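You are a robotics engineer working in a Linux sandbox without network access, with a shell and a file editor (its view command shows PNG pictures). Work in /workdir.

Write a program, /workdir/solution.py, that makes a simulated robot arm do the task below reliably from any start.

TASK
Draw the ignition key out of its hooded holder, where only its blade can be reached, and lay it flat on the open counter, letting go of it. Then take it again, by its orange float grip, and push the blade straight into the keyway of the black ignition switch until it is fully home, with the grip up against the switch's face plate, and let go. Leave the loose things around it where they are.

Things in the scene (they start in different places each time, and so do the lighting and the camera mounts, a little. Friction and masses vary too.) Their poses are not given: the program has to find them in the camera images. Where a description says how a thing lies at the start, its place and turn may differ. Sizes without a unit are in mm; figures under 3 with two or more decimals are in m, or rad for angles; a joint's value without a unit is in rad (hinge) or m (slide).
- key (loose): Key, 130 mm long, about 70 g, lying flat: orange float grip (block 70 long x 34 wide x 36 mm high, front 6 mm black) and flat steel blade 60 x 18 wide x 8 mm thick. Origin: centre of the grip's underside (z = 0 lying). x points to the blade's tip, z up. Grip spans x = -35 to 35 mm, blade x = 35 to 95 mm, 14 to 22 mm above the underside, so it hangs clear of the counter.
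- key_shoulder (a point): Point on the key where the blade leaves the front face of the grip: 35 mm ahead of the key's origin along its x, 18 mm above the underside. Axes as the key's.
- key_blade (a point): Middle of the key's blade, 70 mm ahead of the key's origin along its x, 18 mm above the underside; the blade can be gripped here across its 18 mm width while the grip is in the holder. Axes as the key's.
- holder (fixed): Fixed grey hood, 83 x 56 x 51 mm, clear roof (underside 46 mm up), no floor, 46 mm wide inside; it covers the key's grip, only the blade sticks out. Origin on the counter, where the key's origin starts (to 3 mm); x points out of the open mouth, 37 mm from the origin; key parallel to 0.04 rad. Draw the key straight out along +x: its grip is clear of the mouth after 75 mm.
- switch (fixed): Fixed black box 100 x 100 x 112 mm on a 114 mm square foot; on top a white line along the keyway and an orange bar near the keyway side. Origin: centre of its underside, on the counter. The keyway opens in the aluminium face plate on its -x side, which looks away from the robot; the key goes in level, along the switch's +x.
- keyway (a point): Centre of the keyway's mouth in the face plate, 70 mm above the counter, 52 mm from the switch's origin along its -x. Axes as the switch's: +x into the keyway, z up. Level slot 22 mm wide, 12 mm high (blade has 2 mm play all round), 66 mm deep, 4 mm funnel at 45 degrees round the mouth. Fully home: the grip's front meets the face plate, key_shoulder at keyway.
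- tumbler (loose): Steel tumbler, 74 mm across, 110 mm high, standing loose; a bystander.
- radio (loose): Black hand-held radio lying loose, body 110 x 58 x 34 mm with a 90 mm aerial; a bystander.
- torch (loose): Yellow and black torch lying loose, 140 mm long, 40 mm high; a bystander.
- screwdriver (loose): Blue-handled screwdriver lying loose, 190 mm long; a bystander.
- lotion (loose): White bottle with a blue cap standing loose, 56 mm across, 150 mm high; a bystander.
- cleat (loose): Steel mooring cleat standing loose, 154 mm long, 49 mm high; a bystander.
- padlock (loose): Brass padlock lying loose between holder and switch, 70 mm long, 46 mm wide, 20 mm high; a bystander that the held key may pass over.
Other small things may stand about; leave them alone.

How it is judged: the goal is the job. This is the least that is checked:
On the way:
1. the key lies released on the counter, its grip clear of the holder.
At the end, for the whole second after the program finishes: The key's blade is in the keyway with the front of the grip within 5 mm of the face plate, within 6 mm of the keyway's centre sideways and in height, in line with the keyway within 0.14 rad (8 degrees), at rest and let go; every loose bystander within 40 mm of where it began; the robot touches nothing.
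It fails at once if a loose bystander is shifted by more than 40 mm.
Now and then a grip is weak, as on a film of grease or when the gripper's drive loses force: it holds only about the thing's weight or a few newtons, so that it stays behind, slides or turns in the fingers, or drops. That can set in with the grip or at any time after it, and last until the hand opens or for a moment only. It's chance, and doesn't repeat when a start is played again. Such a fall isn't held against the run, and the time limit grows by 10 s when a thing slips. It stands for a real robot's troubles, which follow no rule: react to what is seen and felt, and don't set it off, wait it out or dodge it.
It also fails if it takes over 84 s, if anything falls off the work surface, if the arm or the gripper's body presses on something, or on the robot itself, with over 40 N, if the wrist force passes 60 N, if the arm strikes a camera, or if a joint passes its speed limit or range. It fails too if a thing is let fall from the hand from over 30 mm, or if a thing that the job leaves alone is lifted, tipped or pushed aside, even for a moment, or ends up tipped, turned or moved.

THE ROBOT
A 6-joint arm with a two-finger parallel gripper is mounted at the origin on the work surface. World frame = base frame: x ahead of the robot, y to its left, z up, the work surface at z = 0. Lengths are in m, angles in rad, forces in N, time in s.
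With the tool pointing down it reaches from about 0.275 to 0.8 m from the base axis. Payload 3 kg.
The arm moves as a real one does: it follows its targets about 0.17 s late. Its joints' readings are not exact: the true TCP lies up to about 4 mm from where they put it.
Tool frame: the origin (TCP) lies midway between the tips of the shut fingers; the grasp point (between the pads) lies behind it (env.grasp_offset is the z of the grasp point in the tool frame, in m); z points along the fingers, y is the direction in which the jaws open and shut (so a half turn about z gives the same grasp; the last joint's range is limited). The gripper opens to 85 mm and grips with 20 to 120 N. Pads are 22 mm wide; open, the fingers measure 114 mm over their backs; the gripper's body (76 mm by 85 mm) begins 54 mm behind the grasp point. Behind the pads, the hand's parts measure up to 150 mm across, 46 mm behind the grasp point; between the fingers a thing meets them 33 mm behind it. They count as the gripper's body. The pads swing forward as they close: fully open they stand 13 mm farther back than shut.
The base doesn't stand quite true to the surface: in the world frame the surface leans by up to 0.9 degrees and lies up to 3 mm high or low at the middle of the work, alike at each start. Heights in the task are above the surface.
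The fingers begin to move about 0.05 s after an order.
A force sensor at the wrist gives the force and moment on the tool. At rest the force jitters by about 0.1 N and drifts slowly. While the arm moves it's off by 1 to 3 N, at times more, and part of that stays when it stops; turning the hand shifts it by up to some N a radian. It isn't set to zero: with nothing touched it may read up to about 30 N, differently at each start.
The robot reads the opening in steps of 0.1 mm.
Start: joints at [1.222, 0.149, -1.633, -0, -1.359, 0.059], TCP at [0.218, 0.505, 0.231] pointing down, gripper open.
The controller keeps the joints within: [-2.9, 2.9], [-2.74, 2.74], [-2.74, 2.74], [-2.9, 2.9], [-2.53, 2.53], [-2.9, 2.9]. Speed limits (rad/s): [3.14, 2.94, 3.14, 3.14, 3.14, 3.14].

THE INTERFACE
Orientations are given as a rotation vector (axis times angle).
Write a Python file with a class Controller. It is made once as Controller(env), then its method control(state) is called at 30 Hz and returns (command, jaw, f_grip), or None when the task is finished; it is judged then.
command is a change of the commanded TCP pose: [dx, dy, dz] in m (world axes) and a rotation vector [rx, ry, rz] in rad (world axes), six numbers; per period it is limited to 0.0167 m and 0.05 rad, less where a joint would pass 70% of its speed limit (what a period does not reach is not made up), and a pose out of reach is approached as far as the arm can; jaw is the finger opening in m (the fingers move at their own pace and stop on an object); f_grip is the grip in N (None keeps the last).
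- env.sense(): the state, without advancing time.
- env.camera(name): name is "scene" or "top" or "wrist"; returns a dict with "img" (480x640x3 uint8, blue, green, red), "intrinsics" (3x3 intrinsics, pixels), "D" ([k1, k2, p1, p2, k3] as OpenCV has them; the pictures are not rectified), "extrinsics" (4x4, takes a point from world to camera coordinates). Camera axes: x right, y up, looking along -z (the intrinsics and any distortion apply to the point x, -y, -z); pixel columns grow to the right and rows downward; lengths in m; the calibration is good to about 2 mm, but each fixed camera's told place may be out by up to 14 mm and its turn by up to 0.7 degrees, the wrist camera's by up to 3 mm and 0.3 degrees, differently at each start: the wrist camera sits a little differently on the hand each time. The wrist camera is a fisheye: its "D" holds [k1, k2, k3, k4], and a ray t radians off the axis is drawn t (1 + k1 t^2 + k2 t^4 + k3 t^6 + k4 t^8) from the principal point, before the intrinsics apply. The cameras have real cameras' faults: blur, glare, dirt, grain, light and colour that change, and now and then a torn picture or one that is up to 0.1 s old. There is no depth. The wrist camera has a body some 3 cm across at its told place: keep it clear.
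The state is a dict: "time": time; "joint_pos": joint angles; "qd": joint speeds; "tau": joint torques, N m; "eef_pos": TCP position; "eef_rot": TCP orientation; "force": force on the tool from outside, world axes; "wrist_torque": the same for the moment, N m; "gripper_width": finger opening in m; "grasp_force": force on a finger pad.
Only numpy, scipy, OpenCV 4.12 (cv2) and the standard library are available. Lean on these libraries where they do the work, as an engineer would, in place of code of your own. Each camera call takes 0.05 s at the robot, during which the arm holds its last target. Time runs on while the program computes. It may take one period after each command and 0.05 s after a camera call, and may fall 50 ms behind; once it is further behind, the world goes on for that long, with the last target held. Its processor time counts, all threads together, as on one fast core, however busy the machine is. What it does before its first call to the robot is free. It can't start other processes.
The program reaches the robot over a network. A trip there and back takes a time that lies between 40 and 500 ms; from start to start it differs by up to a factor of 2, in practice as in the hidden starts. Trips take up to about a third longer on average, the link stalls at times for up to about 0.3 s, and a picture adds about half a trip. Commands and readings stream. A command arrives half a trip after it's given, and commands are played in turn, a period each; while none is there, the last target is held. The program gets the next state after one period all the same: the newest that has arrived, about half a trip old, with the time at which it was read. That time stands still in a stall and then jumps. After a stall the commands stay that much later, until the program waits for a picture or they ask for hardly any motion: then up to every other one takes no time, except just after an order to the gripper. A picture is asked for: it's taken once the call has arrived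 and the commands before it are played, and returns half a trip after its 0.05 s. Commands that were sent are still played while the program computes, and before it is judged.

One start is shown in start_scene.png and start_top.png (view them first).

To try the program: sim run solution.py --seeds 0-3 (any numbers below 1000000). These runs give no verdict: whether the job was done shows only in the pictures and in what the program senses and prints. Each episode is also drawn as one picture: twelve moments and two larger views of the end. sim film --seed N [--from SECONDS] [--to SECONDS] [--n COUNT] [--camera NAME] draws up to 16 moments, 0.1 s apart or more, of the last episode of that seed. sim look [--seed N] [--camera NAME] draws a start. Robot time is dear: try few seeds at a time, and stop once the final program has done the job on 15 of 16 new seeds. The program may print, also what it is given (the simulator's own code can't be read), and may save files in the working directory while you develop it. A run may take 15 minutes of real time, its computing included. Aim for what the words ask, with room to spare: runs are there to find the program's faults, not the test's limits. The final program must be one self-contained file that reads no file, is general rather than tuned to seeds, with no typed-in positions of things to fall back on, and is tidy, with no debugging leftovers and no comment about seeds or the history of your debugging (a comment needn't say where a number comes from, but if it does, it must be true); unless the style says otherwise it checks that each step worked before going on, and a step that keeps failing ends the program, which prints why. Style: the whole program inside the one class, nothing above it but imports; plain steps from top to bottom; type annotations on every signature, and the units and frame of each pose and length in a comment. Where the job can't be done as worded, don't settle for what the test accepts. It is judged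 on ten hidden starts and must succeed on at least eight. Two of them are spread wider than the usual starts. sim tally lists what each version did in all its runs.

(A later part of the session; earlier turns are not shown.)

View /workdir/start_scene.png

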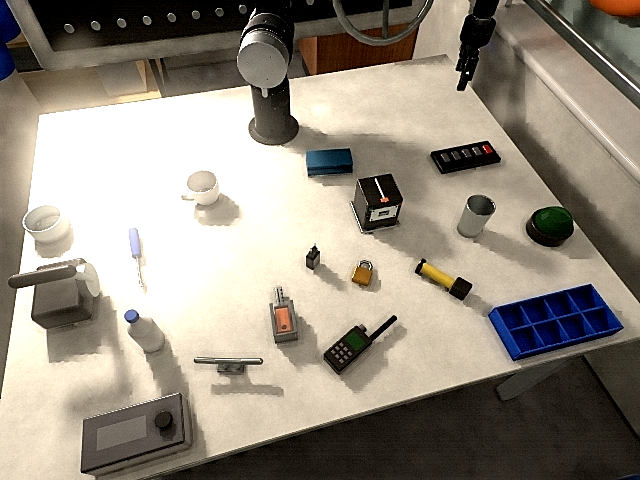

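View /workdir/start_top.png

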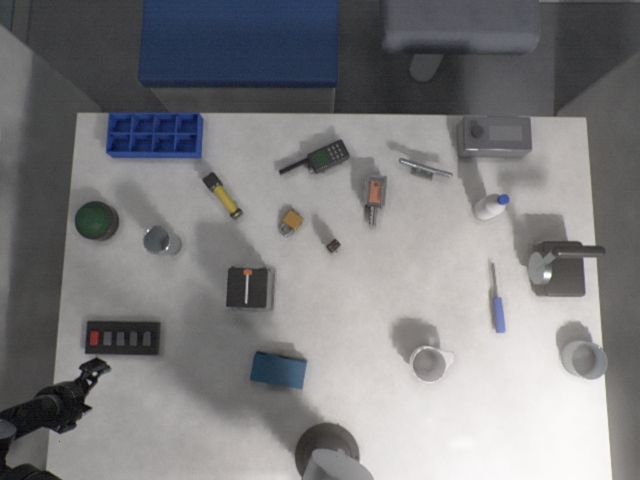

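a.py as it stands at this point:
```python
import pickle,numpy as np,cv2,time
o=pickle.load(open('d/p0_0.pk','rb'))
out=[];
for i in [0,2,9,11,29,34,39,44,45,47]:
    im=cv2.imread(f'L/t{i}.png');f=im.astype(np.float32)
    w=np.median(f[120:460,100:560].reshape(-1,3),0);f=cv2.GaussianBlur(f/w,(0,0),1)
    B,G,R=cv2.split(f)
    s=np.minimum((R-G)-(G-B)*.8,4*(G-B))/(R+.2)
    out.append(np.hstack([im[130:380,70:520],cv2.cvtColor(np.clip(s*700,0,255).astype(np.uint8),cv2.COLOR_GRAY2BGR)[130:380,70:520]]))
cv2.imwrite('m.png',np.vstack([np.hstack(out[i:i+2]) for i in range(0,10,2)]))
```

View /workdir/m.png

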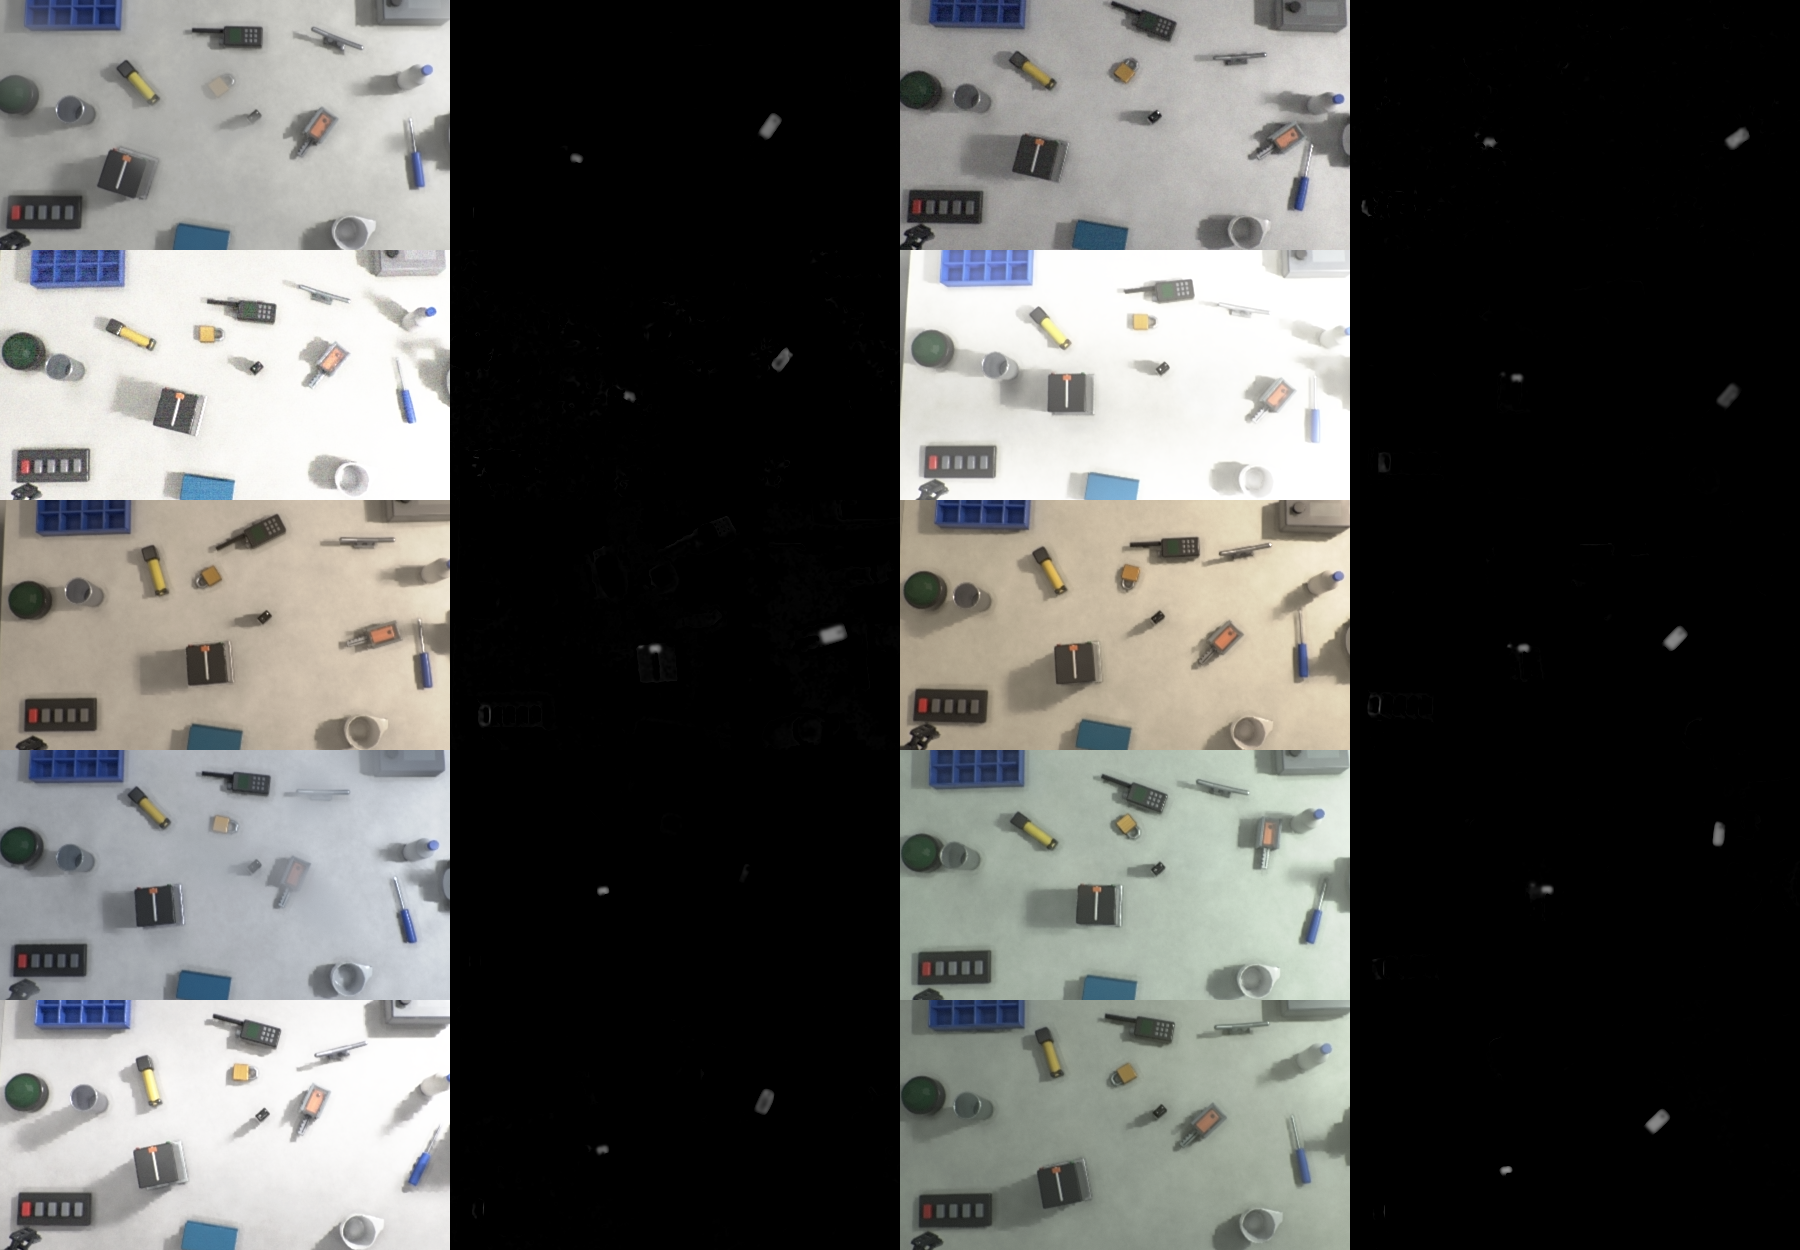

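```bash
cd /workdir; cat > p1.py <<'E'
import numpy as np, cv2, pickle, os
from scipy.spatial.transform import Rotation as Ro
def down(yaw,pitch=0): return Ro.from_euler('z',yaw)*Ro.from_euler('x',np.pi)*Ro.from_euler('y',pitch)
class Controller:
    def __init__(s, env):
        s.env=env; s.g=s.run(); s.jaw=.085; s.f=40; s.pics=[]; s.log=[]
        np.set_printoptions(precision=4,suppress=True)
    def control(s, st):
        s.st=st; s.log.append((st,getattr(s,'p',None)))
        try: return next(s.g),s.jaw,s.f
        except StopIteration:
            pickle.dump((s.pics,s.log),open(f'd/p1_{len(os.listdir("d"))}.pk','wb')); return None
    def move(s,p,r,v=.3):
        p=np.array(p,float);d=p-s.p;w=(r*s.r.inv()).as_rotvec()
        n=int(max(np.linalg.norm(d)/v*1.5,np.linalg.norm(w)/1.*1.5,.3)*30)+1
        u=np.linspace(0,1,n+1);u=np.diff(u*u*(3-2*u))
        for a in u:
            s.p=s.p+d*a; yield np.r_[d*a,w*a]
        s.r=r
        for i in range(15): yield np.zeros(6)
        print(round(s.st['time'],2),'err',s.st['eef_pos']-p,(Ro.from_rotvec(s.st['eef_rot'])*r.inv()).as_rotvec(),s.st['force'],s.st['gripper_width'],s.st['joint_pos'])
    def pic(s,tag,c='wrist'):
        r=s.env.camera(c);r['tag']=tag;r['st']=s.env.sense();r['cam']=c;s.pics.append(r);return r
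    def run(s):
        s.p=s.st['eef_pos'].copy();s.r=Ro.from_rotvec(s.st['eef_rot'])
        r=s.pic('start','top');s.pic('start','scene')
        f=r['img'].astype(np.float32);w=np.median(f[120:460,100:560].reshape(-1,3),0);f=cv2.GaussianBlur(f/w,(0,0),1)
        B,G,R=cv2.split(f);o=np.minimum((R-G)-(G-B)*.8,4*(G-B))/(R+.2);o[:130]=0;o[:,:130]=0
        n,l,stt,c=cv2.connectedComponentsWithStats((o>.06).astype(np.uint8));i=np.argsort(-stt[1:,4])+1
        def bp(px,z):
            x=cv2.undistortPoints(np.array(px,float).reshape(-1,1,2),r['intrinsics'],r['D'])[:,0]
            W=np.linalg.inv(r['extrinsics']);d=np.c_[x[:,0],-x[:,1],-np.ones(len(x))]@W[:3,:3].T;return W[:3,3]+d*((z-W[2,3])/d[:,2:])
        P=bp(np.argwhere(l==i[0])[:,::-1],.036);k=P.mean(0);a=np.linalg.svd(P-k)[2][0]
        if a@[-1,1,0]<0:a=-a
        ky=np.arctan2(-a[1],-a[0]);k[2]=0
        b=bp(c[i[1]],.112)[0];b[2]=0;print(k,ky,b)
        Z=np.array([0,0,1.]);X=np.array([1.,0,0])
        yield from s.move(b+Z*.2-X*.06,down(0));s.pic('s1')
        yield from s.move(b+Z*.16+X*.01,down(0));s.pic('s2')
        yield from s.move(b+Z*.10+X*.07,down(0));s.pic('s3')
        yield from s.move(b+Z*.14+X*.04,down(0,-.45));s.pic('s4')
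        yield from s.move(b+Z*.2+X*.04,down(0))
        yield from s.move(k+Z*.18+a*.05,down(ky));s.pic('k1')
        yield from s.move(k+Z*.08+a*.075,down(ky));s.pic('k2')
        s.jaw=.05
        yield from s.move(k+Z*.04+a*.075,down(ky));s.pic('k3')
E
sim run p1.py --seeds 1-3; cat > mont.py <<'E'
import pickle,sys,cv2,numpy as np
I=[]
for f in sys.argv[1:]:
    for r in pickle.load(open(f,'rb'))[0]:
        if r['cam']=='wrist': I.append(r['img'])
while len(I)%3:I.append(I[0]*0)
cv2.imwrite('m.png',np.vstack([np.hstack(I[i:i+3]) for i in range(0,len(I),3)]))
E
python3 mont.py d/p1_1.pk; cp m.png m1.png;python3 mont.py d/p1_2.pk; cp m.png m2.png; python3 mont.py d/p1_3.pk
```

View /workdir/m1.png

View /workdir/m2.png

View /workdir/m.png

```text
seed 1: ran (15.32 s)
  peaks (forces smoothed over 0.04 s; joint_speed as a share of its limit): {'wrist_N': 1.22, 'joint_speed': 0.38}
  printed:
    [ 0.5224 -0.0948  0.    ] -0.09595804122437329 [0.5652 0.0672 0.    ]
    3.73 err [-0.0005  0.0004  0.0004] [ 0.0002 -0.0006  0.0004] [-5.2218 -7.0804 -3.2922] 0.08506799999999999 [ 0.1967  0.0625 -1.7898  0.0001 -1.2887  0.1963]
    5.02 err [-0.001   0.      0.0003] [-0.      0.0005 -0.0021] [-5.2966 -7.4229 -2.7427] 0.08506799999999999 [ 0.1726  0.2728 -1.6356  0.0001 -1.2336  0.1746]
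    6.33 err [-0.001   0.0003  0.0002] [-0.0001  0.0008  0.0001] [-5.4934 -6.8879 -3.1679] 0.08506799999999999 [ 0.1569  0.4788 -1.4968  0.0001 -1.1667  0.1568]
    7.89 err [ 0.0014 -0.0009 -0.0003] [-0.0033 -0.0073  0.0006] [-2.9022 -7.2612 -2.4067] 0.08506799999999999 [ 0.1337  0.7546 -1.0713  0.0548 -1.7551  0.1318]
    9.44 err [ 0.0007 -0.0019 -0.0006] [ 0.0031  0.0051 -0.0048] [-5.3721 -7.2121 -3.0666] 0.08506799999999999 [ 0.1584  0.3262 -1.4885  0.004  -1.3315  0.1622]
    10.98 err [0.0009 0.0014 0.0008] [ 0.0001 -0.0016  0.0011] [-5.4566 -6.9443 -3.041 ] 0.08506799999999999 [-0.118   0.0054 -1.8891  0.0003 -1.2455 -0.0232]
    12.38 err [ 0.0013 -0.0002  0.0034] [-0.0015 -0.0054  0.0006] [-5.6025 -7.2037 -3.1807] 0.08506799999999999 [-0.1218  0.0553 -2.0508 -0.001  -1.0298 -0.0259]
    13.56 err [-0.0005  0.      0.0004] [-0.0007  0.001   0.0006] [-5.5521 -6.8562 -2.852 ] 0.050039999999999994 [-0.1218  0.1274 -2.0752 -0.001  -0.9398 -0.0259]
seed 2: ran (16.17 s)
  peaks (forces smoothed over 0.04 s; joint_speed as a share of its limit): {'wrist_N': 1.58, 'joint_speed': 0.35}
  printed:
    [ 0.513  -0.3802  0.    ] -0.9421546181650906 [0.4881 0.2883 0.    ]
    2.78 err [-0.0007  0.0002  0.0003] [ 0.0001 -0.      0.0007] [ -2.26    -3.8227 -10.5549] 0.08506799999999999 [ 0.6565  0.08   -1.7716  0.0001 -1.29    0.6558]
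    4.04 err [-0.0006 -0.      0.0003] [-0.      0.0002 -0.0017] [ -2.0401  -4.0034 -10.3302] 0.08506799999999999 [ 0.5815  0.2645 -1.6454  0.0001 -1.2318  0.5832]
    5.28 err [-0.0003 -0.0001  0.0008] [-0.001  -0.001   0.0003] [-2.4099 -3.9433 -9.9595] 0.08506799999999999 [ 0.5292  0.4532 -1.5308 -0.0014 -1.1572  0.5294]
    6.78 err [ 0.0013 -0.0003 -0.0004] [-0.001  -0.0062 -0.0004] [ -1.5606  -4.018  -10.7748] 0.08506799999999999 [ 0.4518  0.6972 -1.1455  0.1895 -1.701   0.4386]
    8.3 err [ 0.0012 -0.001  -0.0007] [ 0.0007  0.0051 -0.0036] [ -2.3583  -3.6682 -10.4897] 0.08506799999999999 [ 0.5494  0.3072 -1.5124  0.0034 -1.3259  0.5521]
    11.97 err [0.0001 0.0005 0.0005] [-0.0008 -0.0009  0.0001] [ -3.7511  -2.706  -10.218 ] 0.08506799999999999 [-0.5567  0.287  -1.5761 -0.0002 -1.2774  0.3855]
    13.32 err [-0.0002 -0.0026  0.0024] [-0.0023 -0.0011 -0.0022] [ -3.6368  -2.6523 -10.3364] 0.08506799999999999 [-0.5444  0.3316 -1.7316 -0.0016 -1.0763  0.4007]
    14.47 err [-0.0004  0.0003  0.    ] [-0.0007  0.0014  0.0007] [ -3.7555  -2.9244 -10.2964] 0.050039999999999994 [-0.5403  0.3875 -1.7561 -0.0016 -0.9988  0.402 ]
seed 3: ran (15.05 s)
  peaks (forces smoothed over 0.04 s; joint_speed as a share of its limit): {'wrist_N': 1.66, 'joint_speed': 0.38}
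  printed:
    [ 0.5619 -0.2959  0.    ] -0.8434827437971938 [0.5689 0.0762 0.    ]
    3.52 err [-0.0003  0.0004  0.0006] [ 0.0003 -0.0009  0.0003] [ 3.5845 -1.9249  0.1128] 0.08506799999999999 [ 0.2125  0.0755 -1.7757  0.0001 -1.2894  0.2121]
    4.7 err [-0.0005  0.0001  0.0006] [ 0.0002 -0.0005 -0.0014] [ 3.7074 -1.6122  0.5831] 0.08506799999999999 [ 0.1867  0.285  -1.6201  0.0001 -1.236   0.1881]
    5.89 err [-0.0005  0.0004  0.0007] [ 0.0002 -0.0005  0.0001] [ 3.6656 -1.5397  0.0787] 0.08506799999999999 [ 0.1697  0.4902 -1.48    0.0001 -1.1708  0.1696]
    7.32 err [ 0.001  -0.0008  0.0001] [-0.0028 -0.0056  0.0004] [ 3.5014 -1.8956 -0.7628] 0.08506799999999999 [ 0.1447  0.7682 -1.0497  0.0605 -1.7641  0.1433]
    8.82 err [ 0.0006 -0.001  -0.001 ] [ 0.002   0.0039 -0.0029] [ 3.4143 -1.769  -0.1797] 0.08506799999999999 [ 0.1741  0.3376 -1.4751  0.0027 -1.3323  0.1764]
    11.06 err [-0.0002  0.0005  0.0006] [-0.0014 -0.0004  0.001 ] [ 2.6231 -2.58    0.3854] 0.08506799999999999 [-0.3985  0.2801 -1.5844 -0.0012 -1.2762  0.4443]
    12.34 err [ 0.0008 -0.0021  0.0021] [-0.0023 -0.0029 -0.0027] [ 2.7894 -3.2057  0.2173] 0.08506799999999999 [-0.3832  0.3267 -1.7383 -0.0012 -1.073   0.4636]
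    13.42 err [-0.0003  0.0003  0.    ] [-0.0007  0.0009  0.0005] [ 2.7274 -2.9336  0.1285] 0.050039999999999994 [-0.38    0.3829 -1.7622 -0.0012 -0.997   0.4636]
seed 1 drawn, picture: /workdir/pics/film_4_1.png
seed 2 drawn, picture: /workdir/pics/film_4_2.png
seed 3 drawn, picture: /workdir/pics/film_4_3.png
3 run
```

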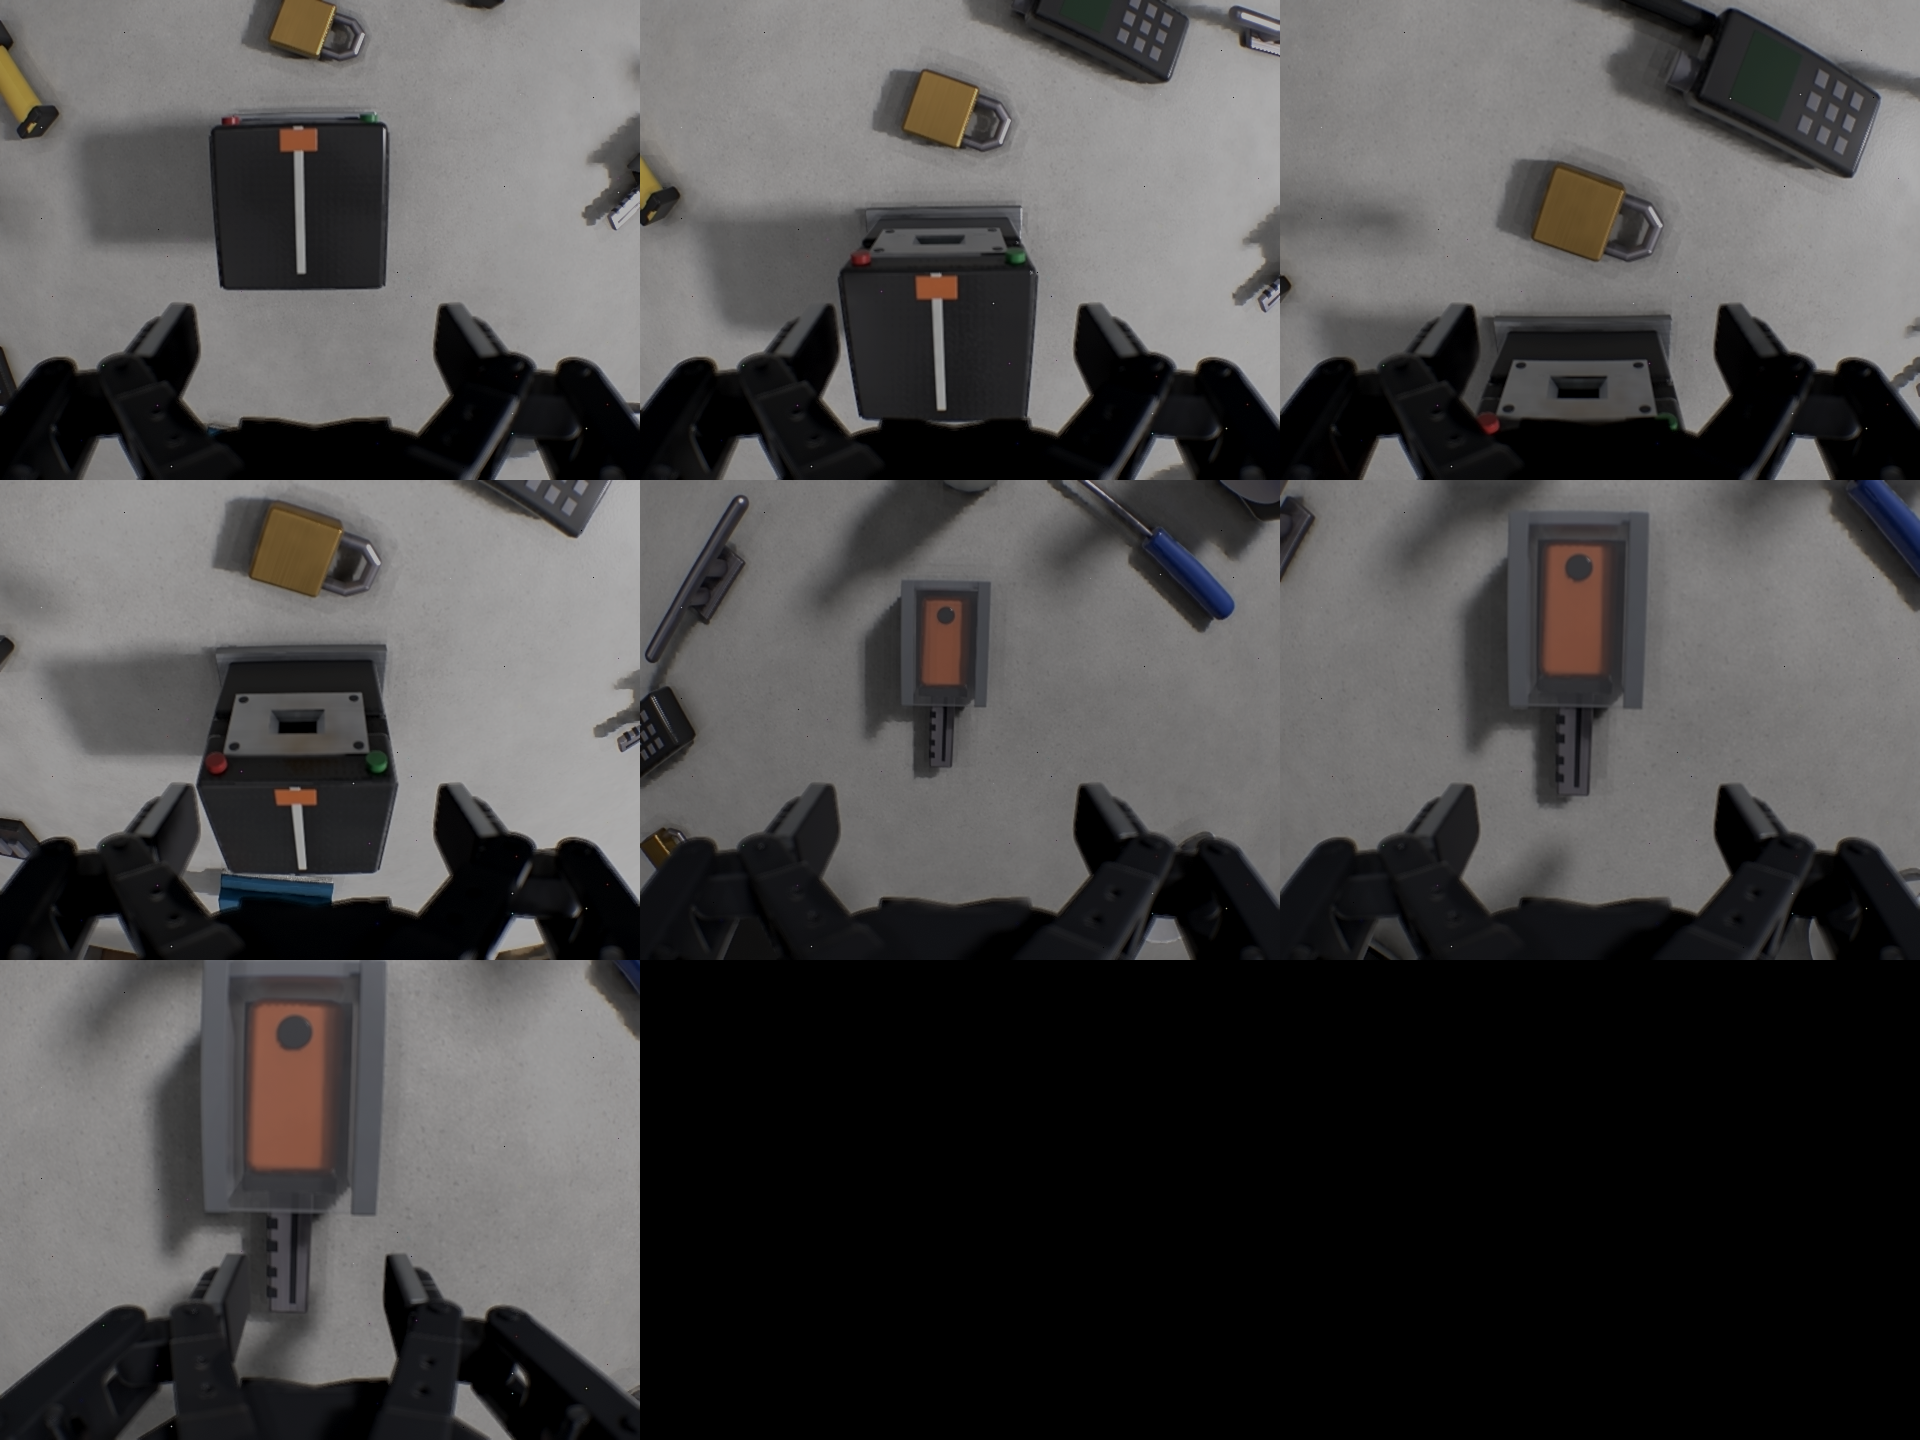

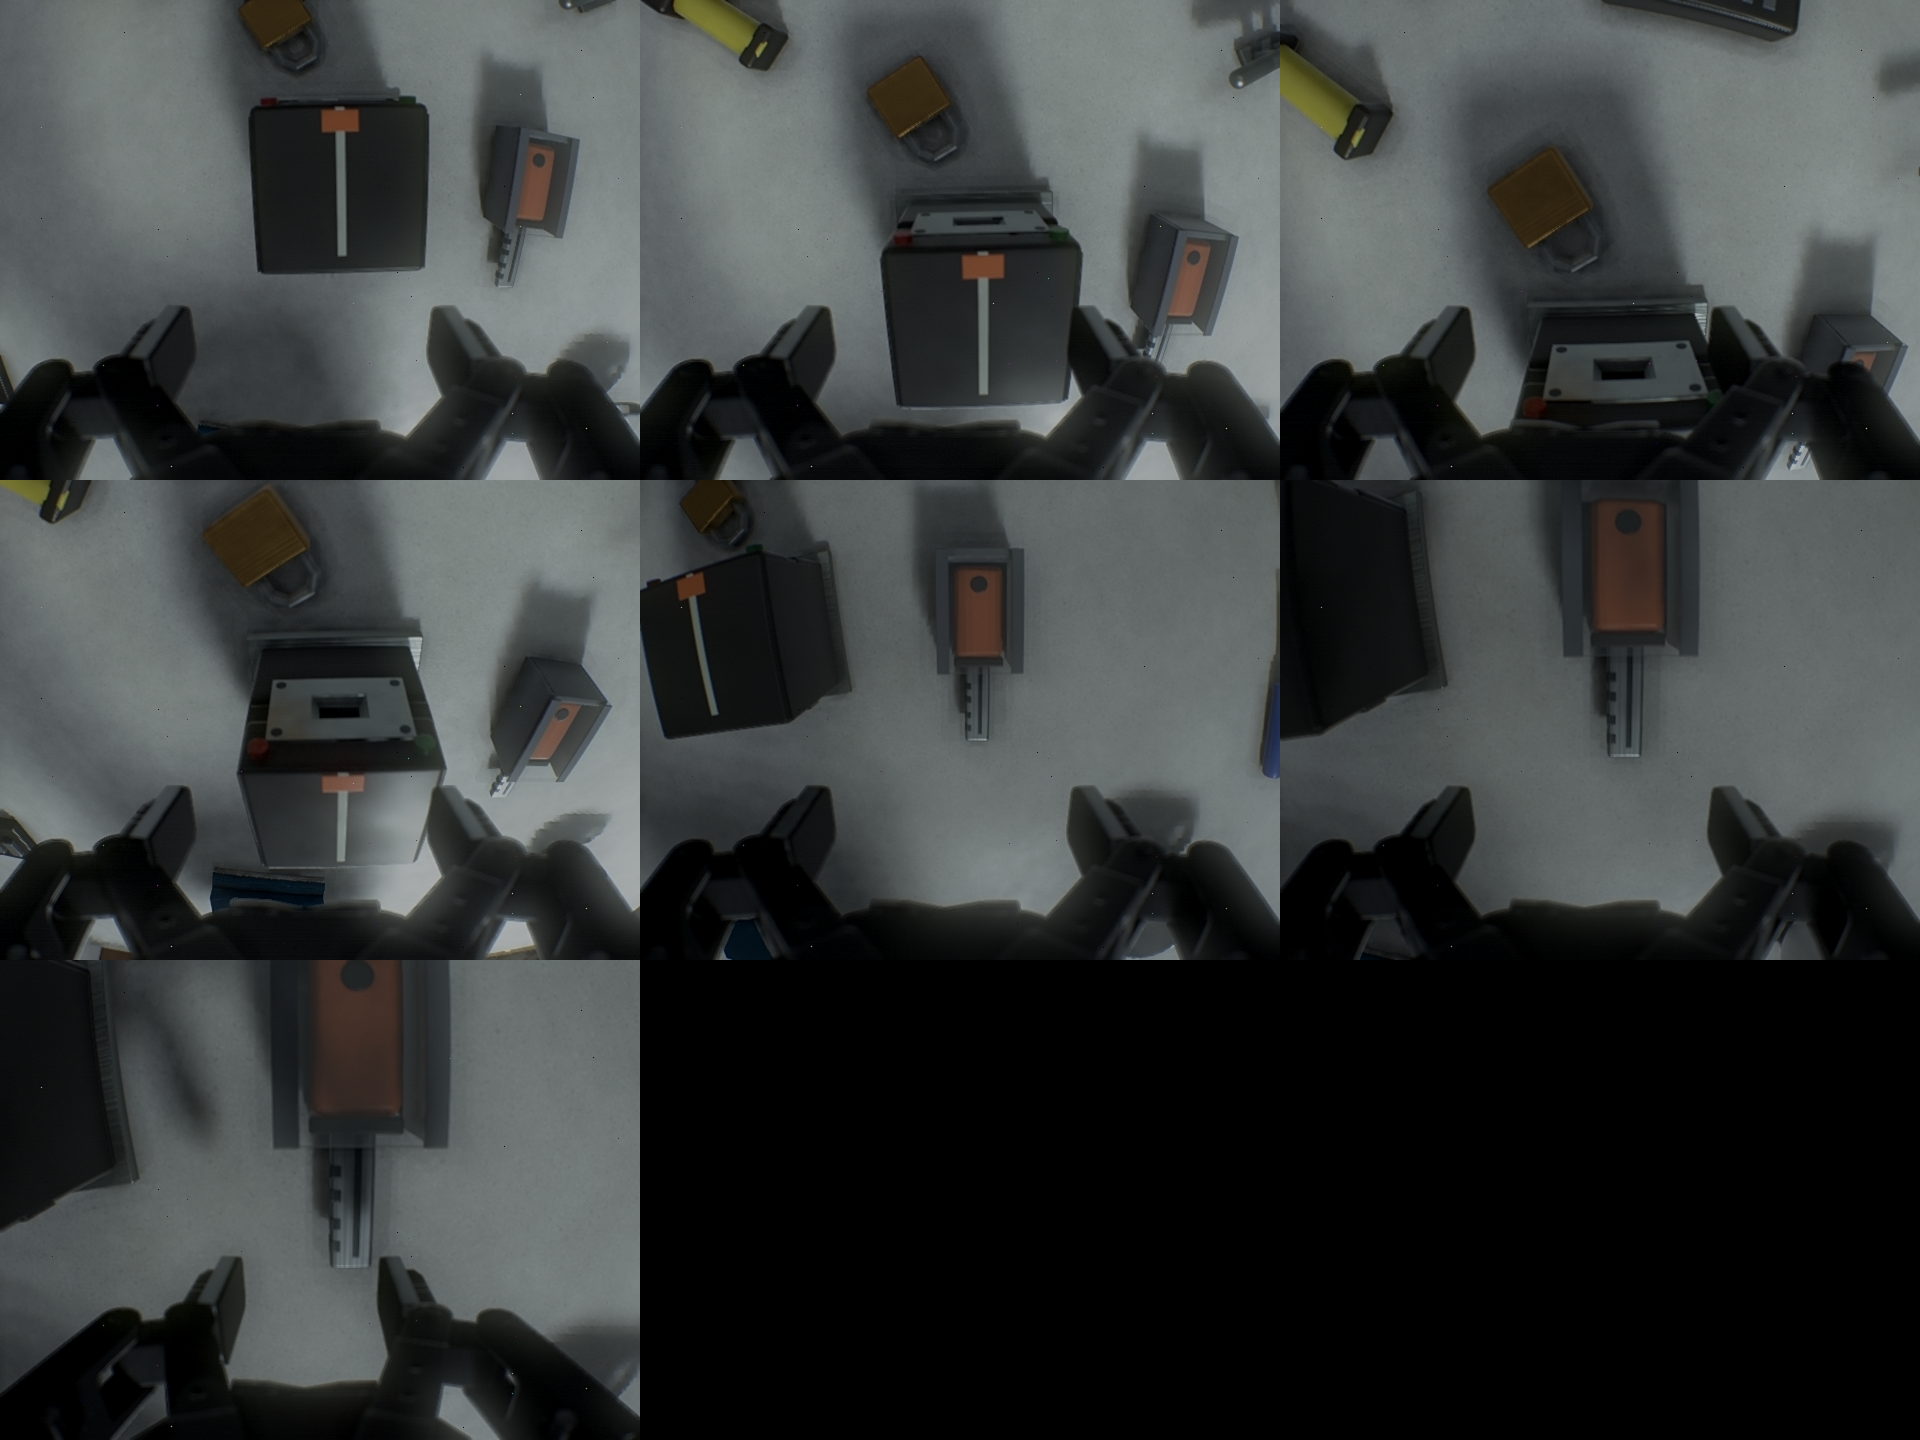

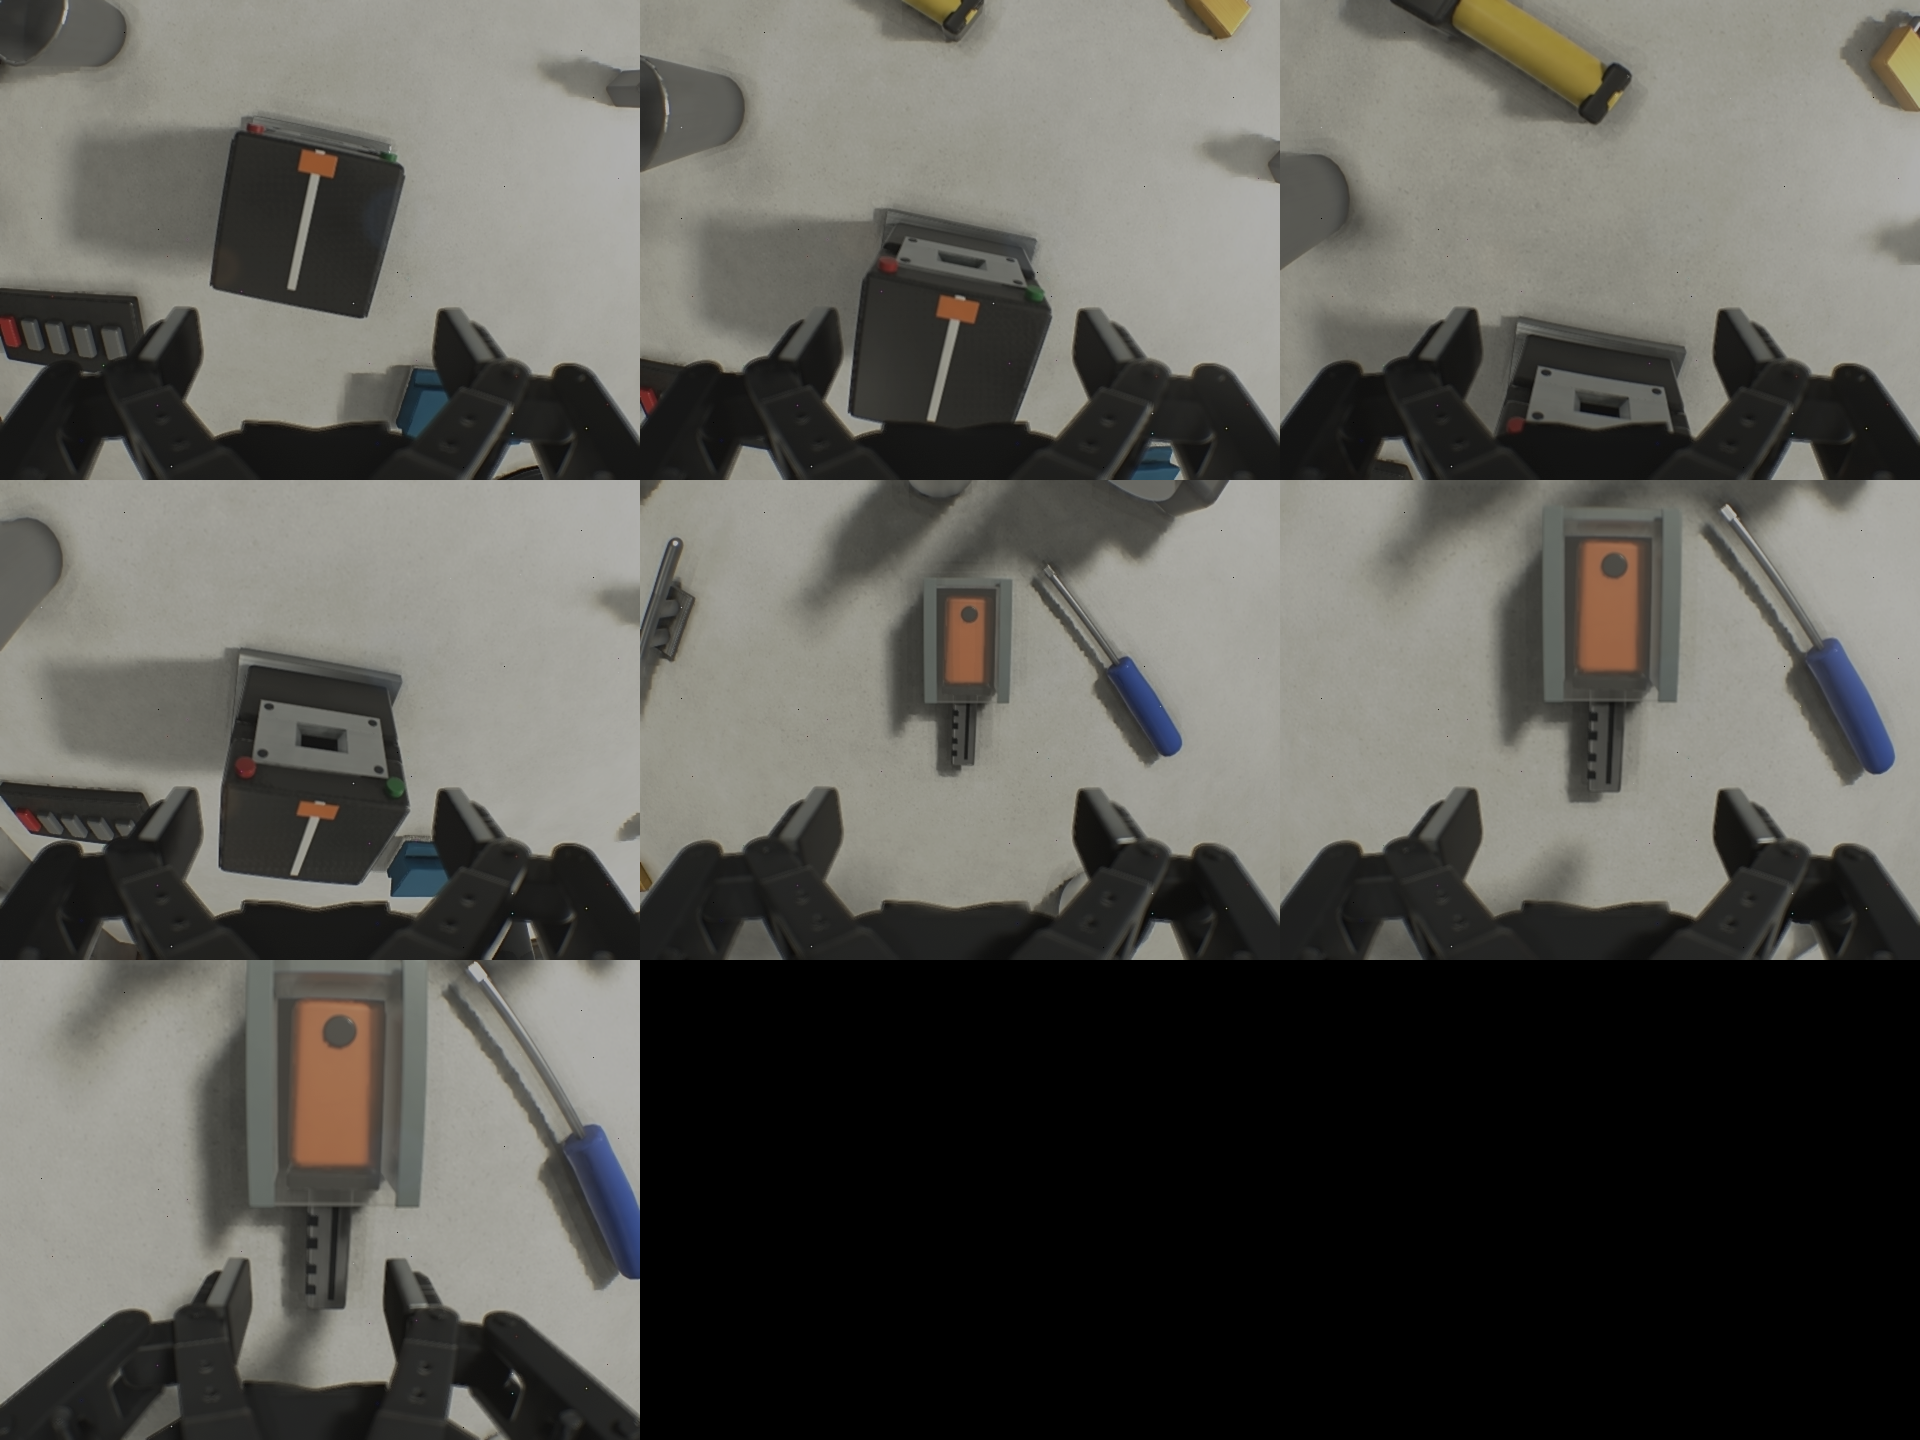

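```bash
cd /workdir; cat > a.py <<'E'
import pickle,numpy as np,cv2
from scipy.spatial.transform import Rotation as Ro
from scipy.optimize import least_squares
np.set_printoptions(precision=4,suppress=True,linewidth=150)
def proj(r,P):
    c=(P@r['extrinsics'][:3,:3].T+r['extrinsics'][:3,3])*[1,-1,-1]
    if len(r['D'])==4: return cv2.fisheye.projectPoints(c.reshape(-1,1,3),np.zeros(3),np.zeros(3),r['intrinsics'],r['D'])[0][:,0]
    return cv2.projectPoints(c,np.zeros(3),np.zeros(3),r['intrinsics'],r['D'])[0][:,0]
pics,log=pickle.load(open('d/p1_3.pk','rb'));V={r['tag']:r for r in pics}
def tri(obs):
    s=least_squares(lambda p:np.concatenate([proj(V[t],p[None])[0]-uv for t,uv in obs.items()]),[.5,0,.05]);return s.x,s.fun
print(tri({'s1':(298.5,139.5),'s2':(936.5-640,287),'s4':(296,797-480)}))
print(tri({'s2':(941-640,239),'s3':(1578-1280,387),'s4':(298,721-480)}))
print(tri({'k1':(945.5-640,615-480),'k2':(1578.5-1280,568-480),'k3':(294,1033-960)}))
c=tri({'s1':(298.5,139.5),'s2':(936.5-640,287),'s4':(296,797-480)})[0]
m=tri({'s2':(941-640,239),'s3':(1578-1280,387),'s4':(298,721-480)})[0]
k=tri({'k1':(945.5-640,615-480),'k2':(1578.5-1280,568-480),'k3':(294,1033-960)})[0]
def orth(r,o,a,b):
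    g=(np.arange(640)-320)*.0002;U,W=np.meshgrid(g,g);P=o+U.reshape(-1,1)*a+W.reshape(-1,1)*b
    uv=proj(r,P).reshape(640,640,2).astype(np.float32);im=cv2.remap(r['img'],uv,None,cv2.INTER_CUBIC);im=cv2.convertScaleAbs(im,alpha=1.5)
    for i in range(20,640,50): im[i,::6]=(0,255,0);im[::6,i]=(0,255,0)
    return im
X,Y,Z=np.eye(3);a=-np.array([np.cos(-.843),np.sin(-.843),0]);b=np.cross(Z,a)
o=[orth(V['s1'],c-X*.04,-Y,-X),orth(V['s3'],m,-Y,Z),orth(V['s4'],m,-Y,Z),orth(V['k2'],k+a*.024,b,a),orth(V['k3'],k+a*.024,b,a),orth(V['k2'],k+a*.074-Z*.014,b,a)]
cv2.imwrite('m.png',np.vstack([np.hstack(o[:3]),np.hstack(o[3:])]))
for st,p in log[330:400:2]:print(round(st['time'],2),p,st['eef_pos'],np.abs(st['qd']).max().round(3),st['force'])
E
python3 a.py
```

View /workdir/m.png

```text
(array([0.4882, 0.2983, 0.1113]), array([ 0.5031,  0.1364, -0.1483, -0.1699, -0.3043,  0.08  ]))
(array([0.5009, 0.2978, 0.0694]), array([-0.2895,  0.2041, -0.4729, -0.7911,  0.7924,  0.6462]))
(array([ 0.5256, -0.3854,  0.0361]), array([ 0.8687,  0.084 ,  0.0646, -0.852 , -0.4898,  0.6243]))
13.09 [ 0.4689 -0.3196  0.08  ] [ 0.4677 -0.3263  0.09  ] 0.212 [ -3.9672  -2.5253 -11.4145]
13.15 [ 0.4689 -0.3196  0.08  ] [ 0.4672 -0.3248  0.0854] 0.112 [ -3.5791  -2.8932 -10.8536]
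13.22 [ 0.4689 -0.3196  0.08  ] [ 0.4677 -0.3235  0.0833] 0.054 [ -4.0063  -3.0315 -10.9161]
13.28 [ 0.4689 -0.3196  0.08  ] [ 0.4684 -0.3225  0.0826] 0.031 [ -3.6657  -2.6409 -10.4876]
13.68 [ 0.4689 -0.3196  0.0789] [ 0.4691 -0.3197  0.0809] 0.003 [ -3.9792  -2.9759 -10.3281]
13.75 [ 0.4689 -0.3196  0.0714] [ 0.4691 -0.3197  0.0809] 0.002 [ -3.9137  -2.8623 -10.2372]
13.81 [ 0.4689 -0.3196  0.06  ] [ 0.4691 -0.3196  0.0808] 0.002 [ -4.0205  -2.8527 -10.1826]
13.87 [ 0.4689 -0.3196  0.0486] [ 0.4691 -0.3196  0.0808] 0.003 [ -3.5926  -2.9966 -10.5033]
13.94 [ 0.4689 -0.3196  0.0411] [ 0.4692 -0.3197  0.0804] 0.055 [-3.7291 -2.7596 -9.9743]
14.0 [ 0.4689 -0.3196  0.04  ] [ 0.4696 -0.3199  0.0778] 0.157 [-4.2076 -3.3526 -9.4282]
14.07 [ 0.4689 -0.3196  0.04  ] [ 0.4699 -0.3201  0.0698] 0.259 [-3.1875 -3.123  -9.4576]
14.14 [ 0.4689 -0.3196  0.04  ] [ 0.4695 -0.3199  0.0598] 0.263 [-3.1318 -2.7302 -9.7909]
14.22 [ 0.4689 -0.3196  0.04  ] [ 0.4687 -0.3194  0.0489] 0.192 [ -4.3874  -2.8788 -11.4771]
14.27 [ 0.4689 -0.3196  0.04  ] [ 0.4681 -0.3191  0.0438] 0.113 [ -4.2607  -2.3329 -11.3731]
14.35 [ 0.4689 -0.3196  0.04  ] [ 0.4679 -0.3189  0.0403] 0.035 [ -4.0526  -2.8735 -10.8065]
14.41 [ 0.4689 -0.3196  0.04  ] [ 0.4682 -0.3191  0.0401] 0.021 [ -3.6018  -3.0688 -10.1513]
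14.47 [ 0.4689 -0.3196  0.04  ] [ 0.4685 -0.3193  0.04  ] 0.01 [ -3.7555  -2.9244 -10.2964]
```

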